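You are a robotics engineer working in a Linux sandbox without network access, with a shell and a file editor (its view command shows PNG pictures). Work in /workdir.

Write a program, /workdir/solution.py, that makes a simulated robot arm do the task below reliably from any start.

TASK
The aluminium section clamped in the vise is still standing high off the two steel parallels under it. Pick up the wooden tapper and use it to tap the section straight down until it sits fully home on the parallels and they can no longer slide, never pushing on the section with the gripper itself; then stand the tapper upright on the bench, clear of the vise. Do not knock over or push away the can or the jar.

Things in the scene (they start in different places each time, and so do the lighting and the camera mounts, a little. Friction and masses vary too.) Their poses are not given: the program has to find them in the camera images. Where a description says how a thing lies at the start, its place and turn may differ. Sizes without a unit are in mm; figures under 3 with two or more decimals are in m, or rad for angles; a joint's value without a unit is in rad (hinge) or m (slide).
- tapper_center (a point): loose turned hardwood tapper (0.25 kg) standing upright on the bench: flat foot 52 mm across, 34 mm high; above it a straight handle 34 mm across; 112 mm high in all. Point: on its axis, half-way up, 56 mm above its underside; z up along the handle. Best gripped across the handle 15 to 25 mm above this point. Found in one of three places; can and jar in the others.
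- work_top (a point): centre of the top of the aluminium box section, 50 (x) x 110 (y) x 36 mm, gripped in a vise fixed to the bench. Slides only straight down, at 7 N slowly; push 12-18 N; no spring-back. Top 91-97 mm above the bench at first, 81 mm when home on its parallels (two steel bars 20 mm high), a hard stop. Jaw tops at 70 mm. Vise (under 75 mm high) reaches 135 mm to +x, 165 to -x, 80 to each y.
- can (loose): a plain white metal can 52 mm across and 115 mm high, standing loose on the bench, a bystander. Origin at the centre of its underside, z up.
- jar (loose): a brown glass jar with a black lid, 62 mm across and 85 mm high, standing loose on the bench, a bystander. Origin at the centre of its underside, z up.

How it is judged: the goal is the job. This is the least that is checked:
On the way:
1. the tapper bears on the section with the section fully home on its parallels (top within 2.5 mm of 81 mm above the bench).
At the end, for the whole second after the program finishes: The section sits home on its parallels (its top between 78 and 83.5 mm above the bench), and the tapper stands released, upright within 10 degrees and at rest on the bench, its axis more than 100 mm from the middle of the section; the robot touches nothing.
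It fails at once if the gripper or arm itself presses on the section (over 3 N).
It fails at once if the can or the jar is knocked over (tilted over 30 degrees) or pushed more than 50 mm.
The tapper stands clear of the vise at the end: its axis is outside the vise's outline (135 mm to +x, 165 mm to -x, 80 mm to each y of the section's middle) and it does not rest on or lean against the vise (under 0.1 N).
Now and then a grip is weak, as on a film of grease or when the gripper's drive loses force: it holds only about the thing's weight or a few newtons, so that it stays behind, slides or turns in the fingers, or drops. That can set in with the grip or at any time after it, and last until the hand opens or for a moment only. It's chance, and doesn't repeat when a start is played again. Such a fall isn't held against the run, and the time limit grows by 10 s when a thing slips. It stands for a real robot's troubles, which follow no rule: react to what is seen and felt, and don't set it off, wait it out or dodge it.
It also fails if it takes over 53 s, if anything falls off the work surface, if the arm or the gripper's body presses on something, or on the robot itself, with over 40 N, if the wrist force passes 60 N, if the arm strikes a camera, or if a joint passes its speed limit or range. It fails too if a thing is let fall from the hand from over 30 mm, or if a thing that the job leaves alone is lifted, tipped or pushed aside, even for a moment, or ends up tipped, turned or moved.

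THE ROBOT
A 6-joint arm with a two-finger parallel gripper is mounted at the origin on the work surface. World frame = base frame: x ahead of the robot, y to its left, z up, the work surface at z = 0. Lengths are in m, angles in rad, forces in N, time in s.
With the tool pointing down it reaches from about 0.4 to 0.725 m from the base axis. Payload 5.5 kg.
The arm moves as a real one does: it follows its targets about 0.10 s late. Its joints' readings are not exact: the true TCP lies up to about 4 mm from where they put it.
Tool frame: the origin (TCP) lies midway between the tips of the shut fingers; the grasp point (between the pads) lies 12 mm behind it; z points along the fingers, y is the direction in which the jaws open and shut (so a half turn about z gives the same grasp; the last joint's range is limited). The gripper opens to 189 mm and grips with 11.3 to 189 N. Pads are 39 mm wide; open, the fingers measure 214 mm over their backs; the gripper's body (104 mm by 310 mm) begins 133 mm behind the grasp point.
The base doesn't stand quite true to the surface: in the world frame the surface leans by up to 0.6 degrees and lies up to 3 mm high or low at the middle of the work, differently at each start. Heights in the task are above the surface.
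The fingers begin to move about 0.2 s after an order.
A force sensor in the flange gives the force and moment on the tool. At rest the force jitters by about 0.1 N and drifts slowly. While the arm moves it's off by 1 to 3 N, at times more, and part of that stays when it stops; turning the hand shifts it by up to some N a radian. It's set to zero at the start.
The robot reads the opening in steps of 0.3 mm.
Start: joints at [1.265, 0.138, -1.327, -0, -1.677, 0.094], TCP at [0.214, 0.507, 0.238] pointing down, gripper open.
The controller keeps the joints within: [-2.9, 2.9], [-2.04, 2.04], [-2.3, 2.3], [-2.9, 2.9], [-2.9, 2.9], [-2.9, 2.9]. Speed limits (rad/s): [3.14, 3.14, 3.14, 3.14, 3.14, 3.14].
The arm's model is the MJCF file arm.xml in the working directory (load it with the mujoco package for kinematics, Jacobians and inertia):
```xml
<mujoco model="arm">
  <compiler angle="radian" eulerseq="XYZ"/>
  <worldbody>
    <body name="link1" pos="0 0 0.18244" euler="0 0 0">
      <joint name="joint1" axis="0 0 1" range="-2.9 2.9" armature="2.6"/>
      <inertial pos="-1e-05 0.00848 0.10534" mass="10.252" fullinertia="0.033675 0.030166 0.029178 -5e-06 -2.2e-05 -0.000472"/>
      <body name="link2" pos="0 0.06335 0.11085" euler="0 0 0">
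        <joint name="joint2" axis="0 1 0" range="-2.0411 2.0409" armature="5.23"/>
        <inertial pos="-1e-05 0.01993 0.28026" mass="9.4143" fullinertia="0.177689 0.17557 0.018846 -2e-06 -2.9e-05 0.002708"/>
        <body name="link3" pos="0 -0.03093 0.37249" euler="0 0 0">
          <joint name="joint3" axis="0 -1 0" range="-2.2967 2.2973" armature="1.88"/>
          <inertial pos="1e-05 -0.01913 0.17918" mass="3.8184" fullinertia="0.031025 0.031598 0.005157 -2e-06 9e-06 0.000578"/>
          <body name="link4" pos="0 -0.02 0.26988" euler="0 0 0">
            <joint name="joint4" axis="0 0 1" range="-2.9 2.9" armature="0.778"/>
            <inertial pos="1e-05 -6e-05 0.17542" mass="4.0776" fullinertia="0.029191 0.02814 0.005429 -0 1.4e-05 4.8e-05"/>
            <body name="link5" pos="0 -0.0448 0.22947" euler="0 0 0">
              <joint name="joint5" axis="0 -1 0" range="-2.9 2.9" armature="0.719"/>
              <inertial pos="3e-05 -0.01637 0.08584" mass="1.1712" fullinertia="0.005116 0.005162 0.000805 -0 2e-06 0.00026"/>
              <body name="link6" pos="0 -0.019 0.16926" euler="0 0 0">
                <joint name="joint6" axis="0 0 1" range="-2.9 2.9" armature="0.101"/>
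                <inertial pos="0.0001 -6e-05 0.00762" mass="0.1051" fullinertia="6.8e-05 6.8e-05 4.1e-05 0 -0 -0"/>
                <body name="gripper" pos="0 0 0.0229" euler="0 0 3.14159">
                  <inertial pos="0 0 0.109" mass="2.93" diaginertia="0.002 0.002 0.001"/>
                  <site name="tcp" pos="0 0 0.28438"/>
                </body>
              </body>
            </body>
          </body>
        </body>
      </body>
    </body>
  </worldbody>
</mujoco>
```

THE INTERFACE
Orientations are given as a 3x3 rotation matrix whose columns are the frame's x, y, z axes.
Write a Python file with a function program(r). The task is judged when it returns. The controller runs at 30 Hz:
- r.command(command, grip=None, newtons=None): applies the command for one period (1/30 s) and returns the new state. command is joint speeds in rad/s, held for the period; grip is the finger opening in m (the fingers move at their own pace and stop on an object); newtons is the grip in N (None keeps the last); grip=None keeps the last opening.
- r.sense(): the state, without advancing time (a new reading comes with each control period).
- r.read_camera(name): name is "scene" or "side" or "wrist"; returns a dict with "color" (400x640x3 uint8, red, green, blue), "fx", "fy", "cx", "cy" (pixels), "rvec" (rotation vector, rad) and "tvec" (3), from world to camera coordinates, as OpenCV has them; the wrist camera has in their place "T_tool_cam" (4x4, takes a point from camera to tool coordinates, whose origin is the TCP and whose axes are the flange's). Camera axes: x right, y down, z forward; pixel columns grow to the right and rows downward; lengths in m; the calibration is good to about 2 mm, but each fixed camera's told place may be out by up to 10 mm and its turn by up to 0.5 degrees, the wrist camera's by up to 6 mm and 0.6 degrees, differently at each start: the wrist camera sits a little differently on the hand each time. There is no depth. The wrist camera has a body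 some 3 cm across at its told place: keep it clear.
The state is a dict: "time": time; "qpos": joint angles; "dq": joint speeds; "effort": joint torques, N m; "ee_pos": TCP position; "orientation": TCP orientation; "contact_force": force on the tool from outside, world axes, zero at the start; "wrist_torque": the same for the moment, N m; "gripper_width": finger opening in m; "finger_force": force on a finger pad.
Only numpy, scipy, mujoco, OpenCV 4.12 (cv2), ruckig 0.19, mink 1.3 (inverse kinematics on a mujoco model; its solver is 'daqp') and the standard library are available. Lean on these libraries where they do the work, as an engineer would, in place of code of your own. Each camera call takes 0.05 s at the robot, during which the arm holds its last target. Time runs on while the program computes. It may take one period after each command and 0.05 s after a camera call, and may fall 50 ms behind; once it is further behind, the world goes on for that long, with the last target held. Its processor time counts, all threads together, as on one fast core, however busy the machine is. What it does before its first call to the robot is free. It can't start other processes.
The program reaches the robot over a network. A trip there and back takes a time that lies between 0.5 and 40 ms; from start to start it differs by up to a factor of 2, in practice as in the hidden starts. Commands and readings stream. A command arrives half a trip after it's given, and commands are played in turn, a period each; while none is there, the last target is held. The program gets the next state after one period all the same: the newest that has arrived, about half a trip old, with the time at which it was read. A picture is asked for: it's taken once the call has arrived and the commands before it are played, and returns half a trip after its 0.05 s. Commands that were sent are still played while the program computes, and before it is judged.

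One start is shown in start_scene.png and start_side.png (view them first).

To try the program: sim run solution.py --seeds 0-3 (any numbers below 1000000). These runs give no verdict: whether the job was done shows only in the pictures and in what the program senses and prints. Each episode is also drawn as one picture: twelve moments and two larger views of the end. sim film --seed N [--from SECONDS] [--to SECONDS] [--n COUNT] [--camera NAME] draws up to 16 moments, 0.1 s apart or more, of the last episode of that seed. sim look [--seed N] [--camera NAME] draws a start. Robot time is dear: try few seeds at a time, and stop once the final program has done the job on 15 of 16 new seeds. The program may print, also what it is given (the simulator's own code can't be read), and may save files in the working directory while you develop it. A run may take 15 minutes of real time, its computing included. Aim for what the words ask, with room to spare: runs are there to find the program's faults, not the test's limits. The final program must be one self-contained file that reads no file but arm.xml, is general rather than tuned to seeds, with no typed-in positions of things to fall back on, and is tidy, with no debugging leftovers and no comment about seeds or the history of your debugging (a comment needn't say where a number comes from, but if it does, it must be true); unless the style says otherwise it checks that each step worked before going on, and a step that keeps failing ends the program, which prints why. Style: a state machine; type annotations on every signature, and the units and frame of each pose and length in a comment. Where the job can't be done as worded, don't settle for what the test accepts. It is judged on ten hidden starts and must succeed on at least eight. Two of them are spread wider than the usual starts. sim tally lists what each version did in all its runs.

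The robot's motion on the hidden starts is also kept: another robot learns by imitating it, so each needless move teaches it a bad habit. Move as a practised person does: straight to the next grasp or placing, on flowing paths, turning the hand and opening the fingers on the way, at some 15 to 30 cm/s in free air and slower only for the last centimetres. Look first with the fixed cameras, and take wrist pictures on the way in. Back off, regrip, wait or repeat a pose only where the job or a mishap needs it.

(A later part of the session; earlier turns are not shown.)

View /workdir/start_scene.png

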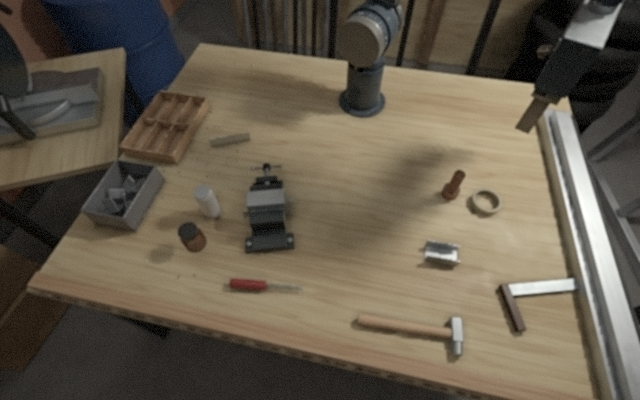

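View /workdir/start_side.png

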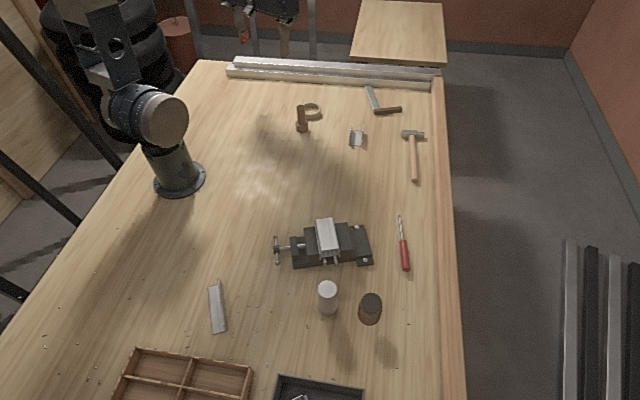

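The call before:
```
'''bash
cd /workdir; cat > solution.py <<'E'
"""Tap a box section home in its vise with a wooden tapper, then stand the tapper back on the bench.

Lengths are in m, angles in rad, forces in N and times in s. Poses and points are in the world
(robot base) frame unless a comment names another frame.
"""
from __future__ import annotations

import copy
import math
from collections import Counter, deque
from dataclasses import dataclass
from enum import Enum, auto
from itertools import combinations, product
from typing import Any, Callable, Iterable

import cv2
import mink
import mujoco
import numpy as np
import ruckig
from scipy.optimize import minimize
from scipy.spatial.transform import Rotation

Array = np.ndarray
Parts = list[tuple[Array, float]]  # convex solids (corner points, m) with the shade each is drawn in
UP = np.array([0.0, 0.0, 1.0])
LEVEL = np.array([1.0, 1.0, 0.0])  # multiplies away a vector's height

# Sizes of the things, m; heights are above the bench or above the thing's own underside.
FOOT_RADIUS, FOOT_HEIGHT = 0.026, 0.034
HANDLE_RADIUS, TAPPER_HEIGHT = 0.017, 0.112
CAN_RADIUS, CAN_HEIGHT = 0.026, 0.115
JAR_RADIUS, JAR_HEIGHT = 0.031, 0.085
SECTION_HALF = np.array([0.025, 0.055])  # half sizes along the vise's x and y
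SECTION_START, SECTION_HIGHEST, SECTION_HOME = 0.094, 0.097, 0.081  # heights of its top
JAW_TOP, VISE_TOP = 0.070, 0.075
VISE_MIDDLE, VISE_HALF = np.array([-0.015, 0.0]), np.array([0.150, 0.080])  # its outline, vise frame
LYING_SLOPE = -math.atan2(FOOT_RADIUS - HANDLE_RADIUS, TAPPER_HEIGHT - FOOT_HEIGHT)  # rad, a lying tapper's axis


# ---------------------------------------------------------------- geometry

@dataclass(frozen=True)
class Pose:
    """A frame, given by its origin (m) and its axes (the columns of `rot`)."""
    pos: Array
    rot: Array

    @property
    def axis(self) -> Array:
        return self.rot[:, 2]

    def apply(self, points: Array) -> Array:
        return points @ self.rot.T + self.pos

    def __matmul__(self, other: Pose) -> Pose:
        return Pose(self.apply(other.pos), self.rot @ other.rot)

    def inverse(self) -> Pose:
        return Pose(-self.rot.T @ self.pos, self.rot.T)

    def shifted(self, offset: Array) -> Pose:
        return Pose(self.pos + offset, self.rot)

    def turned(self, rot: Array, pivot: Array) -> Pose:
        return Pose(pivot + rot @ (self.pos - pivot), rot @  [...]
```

View /workdir/pics/t.png

```text
0 0.60s vise [0.643 0.003] -11 [-4.  9.] 0.83 tap [0.541 0.35 ] 0.89/0.43 [ 0.497 -0.318] [ 0.636 -0.311] mount [ 2.7  2.9 -0. ] 0.95 0 [0. 0.]
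1 0.56s vise [ 0.485 -0.054] -6 [-5.  5.] 0.83 tap [0.512 0.231] 0.85/0.45 [ 0.652 -0.32 ] [ 0.414 -0.309] mount [ 3.8 -1.7 -0. ] 0.95 0 [0. 0.]
2 0.56s vise [ 0.655 -0.007] 0 [-2.  6.] 0.83 tap [ 0.582 -0.176] 0.88/0.49 [ 0.624 -0.319] [0.445 0.283] mount [ 4.5 -1.9 -0. ] 0.96 -30 [0. 0.]
3 0.52s vise [0.535 0.116] 6 [-7. 13.] 0.82 tap [ 0.589 -0.181] 0.86/0.39 [0.422 0.303] [ 0.514 -0.324] mount [-4.8 -2.3  0. ] 0.90 0 [0. 0.]
4 0.54s vise [ 0.612 -0.108] 3 [-2.  4.] 0.84 tap [ 0.431 -0.285] 0.83/0.43 [ 0.598 -0.288] [0.478 0.295] mount [ 0.3 -0.3 -0. ] 0.91 -15 [0. 0.]
5 0.54s vise [ 0.554 -0.025] -26 [-4.  3.] 0.81 tap [ 0.554 -0.256] 0.86/0.43 [0.459 0.341] [ 0.668 -0.279] mount [-1.8 -0.7  0. ] 0.90 0 [0. 0.]
6 0.54s vise [0.6   0.027] 9 [-4.  5.] 0.87 tap [0.457 0.259] 0.78/0.42 [ 0.429 -0.322] [ 0.611 -0.288] mount [ 2.   1.4 -0. ] 0.94 0 [0. 0.]
7 0.53s vise [ 0.486 -0.083] 3 [-3.  4.] 0.81 tap [ 0.68  -0.203] 0.88/0.40 [ 0.46  -0.368] [0.556 0.29 ] mount [ 1.5 -1.9 -0. ] 0.90 0 [0. 0.]
8 0.50s vise [0.643 0.06 ] 9 [-3.  7.] 0.85 tap [0.428 0.24 ] 0.77/0.42 [ 0.648 -0.285] [ 0.505 -0.277] mount [ 0.8  0.5 -0. ] 0.95 0 [0. 0.]
9 0.55s vise [ 0.675 -0.105] 14 [-4.  5.] 0.81 tap [0.351 0.33 ] 0.84/0.44 [ 0.489 -0.299] [ 0.604 -0.328] mount [-0.7 -3.4  0. ] 0.94 0 [0. 0.]
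10 0.54s vise [0.642 0.085] 0 [-3.  9.] 0.83 tap [0.439 0.202] 0.89/0.46 [ 0.427 -0.317] [ 0.648 -0.233] mount [-1.6 -0.1  0. ] 0.92 -60 [0. 0.]
11 0.51s vise [0.695 0.026] -9 [-2.  5.] 0.84 tap [0.532 0.442] 0.84/0.26 [ 0.658 -0.285] [ 0.504 -0.347] mount [ 3.2  3.8 -0. ] 0.93 0 [0. 0.]
12 0.49s vise [0.475 0.055] -9 [-8.  8.] 0.79 tap [ 0.521 -0.179] 0.85/0.49 [0.449 0.335] [ 0.508 -0.271] mount [ 5.  -3.9 -0. ] 0.93 -60 [0. 0.]
13 0.53s vise [ 0.639 -0.01 ] -14 [-3.  6.] 0.84 tap [ 0.43  -0.362] 0.85/0.34 [ 0.59 -0.29] [0.515 0.255] mount [-0.1 -4.7  0. ] 0.94 0 [0. 0.]
view 0.0041558340000005245
[ 0.5777 -0.1845 -0.    ] 0.8941164612770081 0.012236744000000854
view 0.014169815999999003
[0.0027 0.0017 0.0645]
[ 0.576  -0.1877 -0.    ] 0.7817618250846863 0.02210487499999836
view 0.006075357000000281
[0.0015 0.0014 0.0645] 0.7960038185119629
[ 0.6544 -0.0152  0.    ] 0.8941826820373535 0.02177212500000003
```

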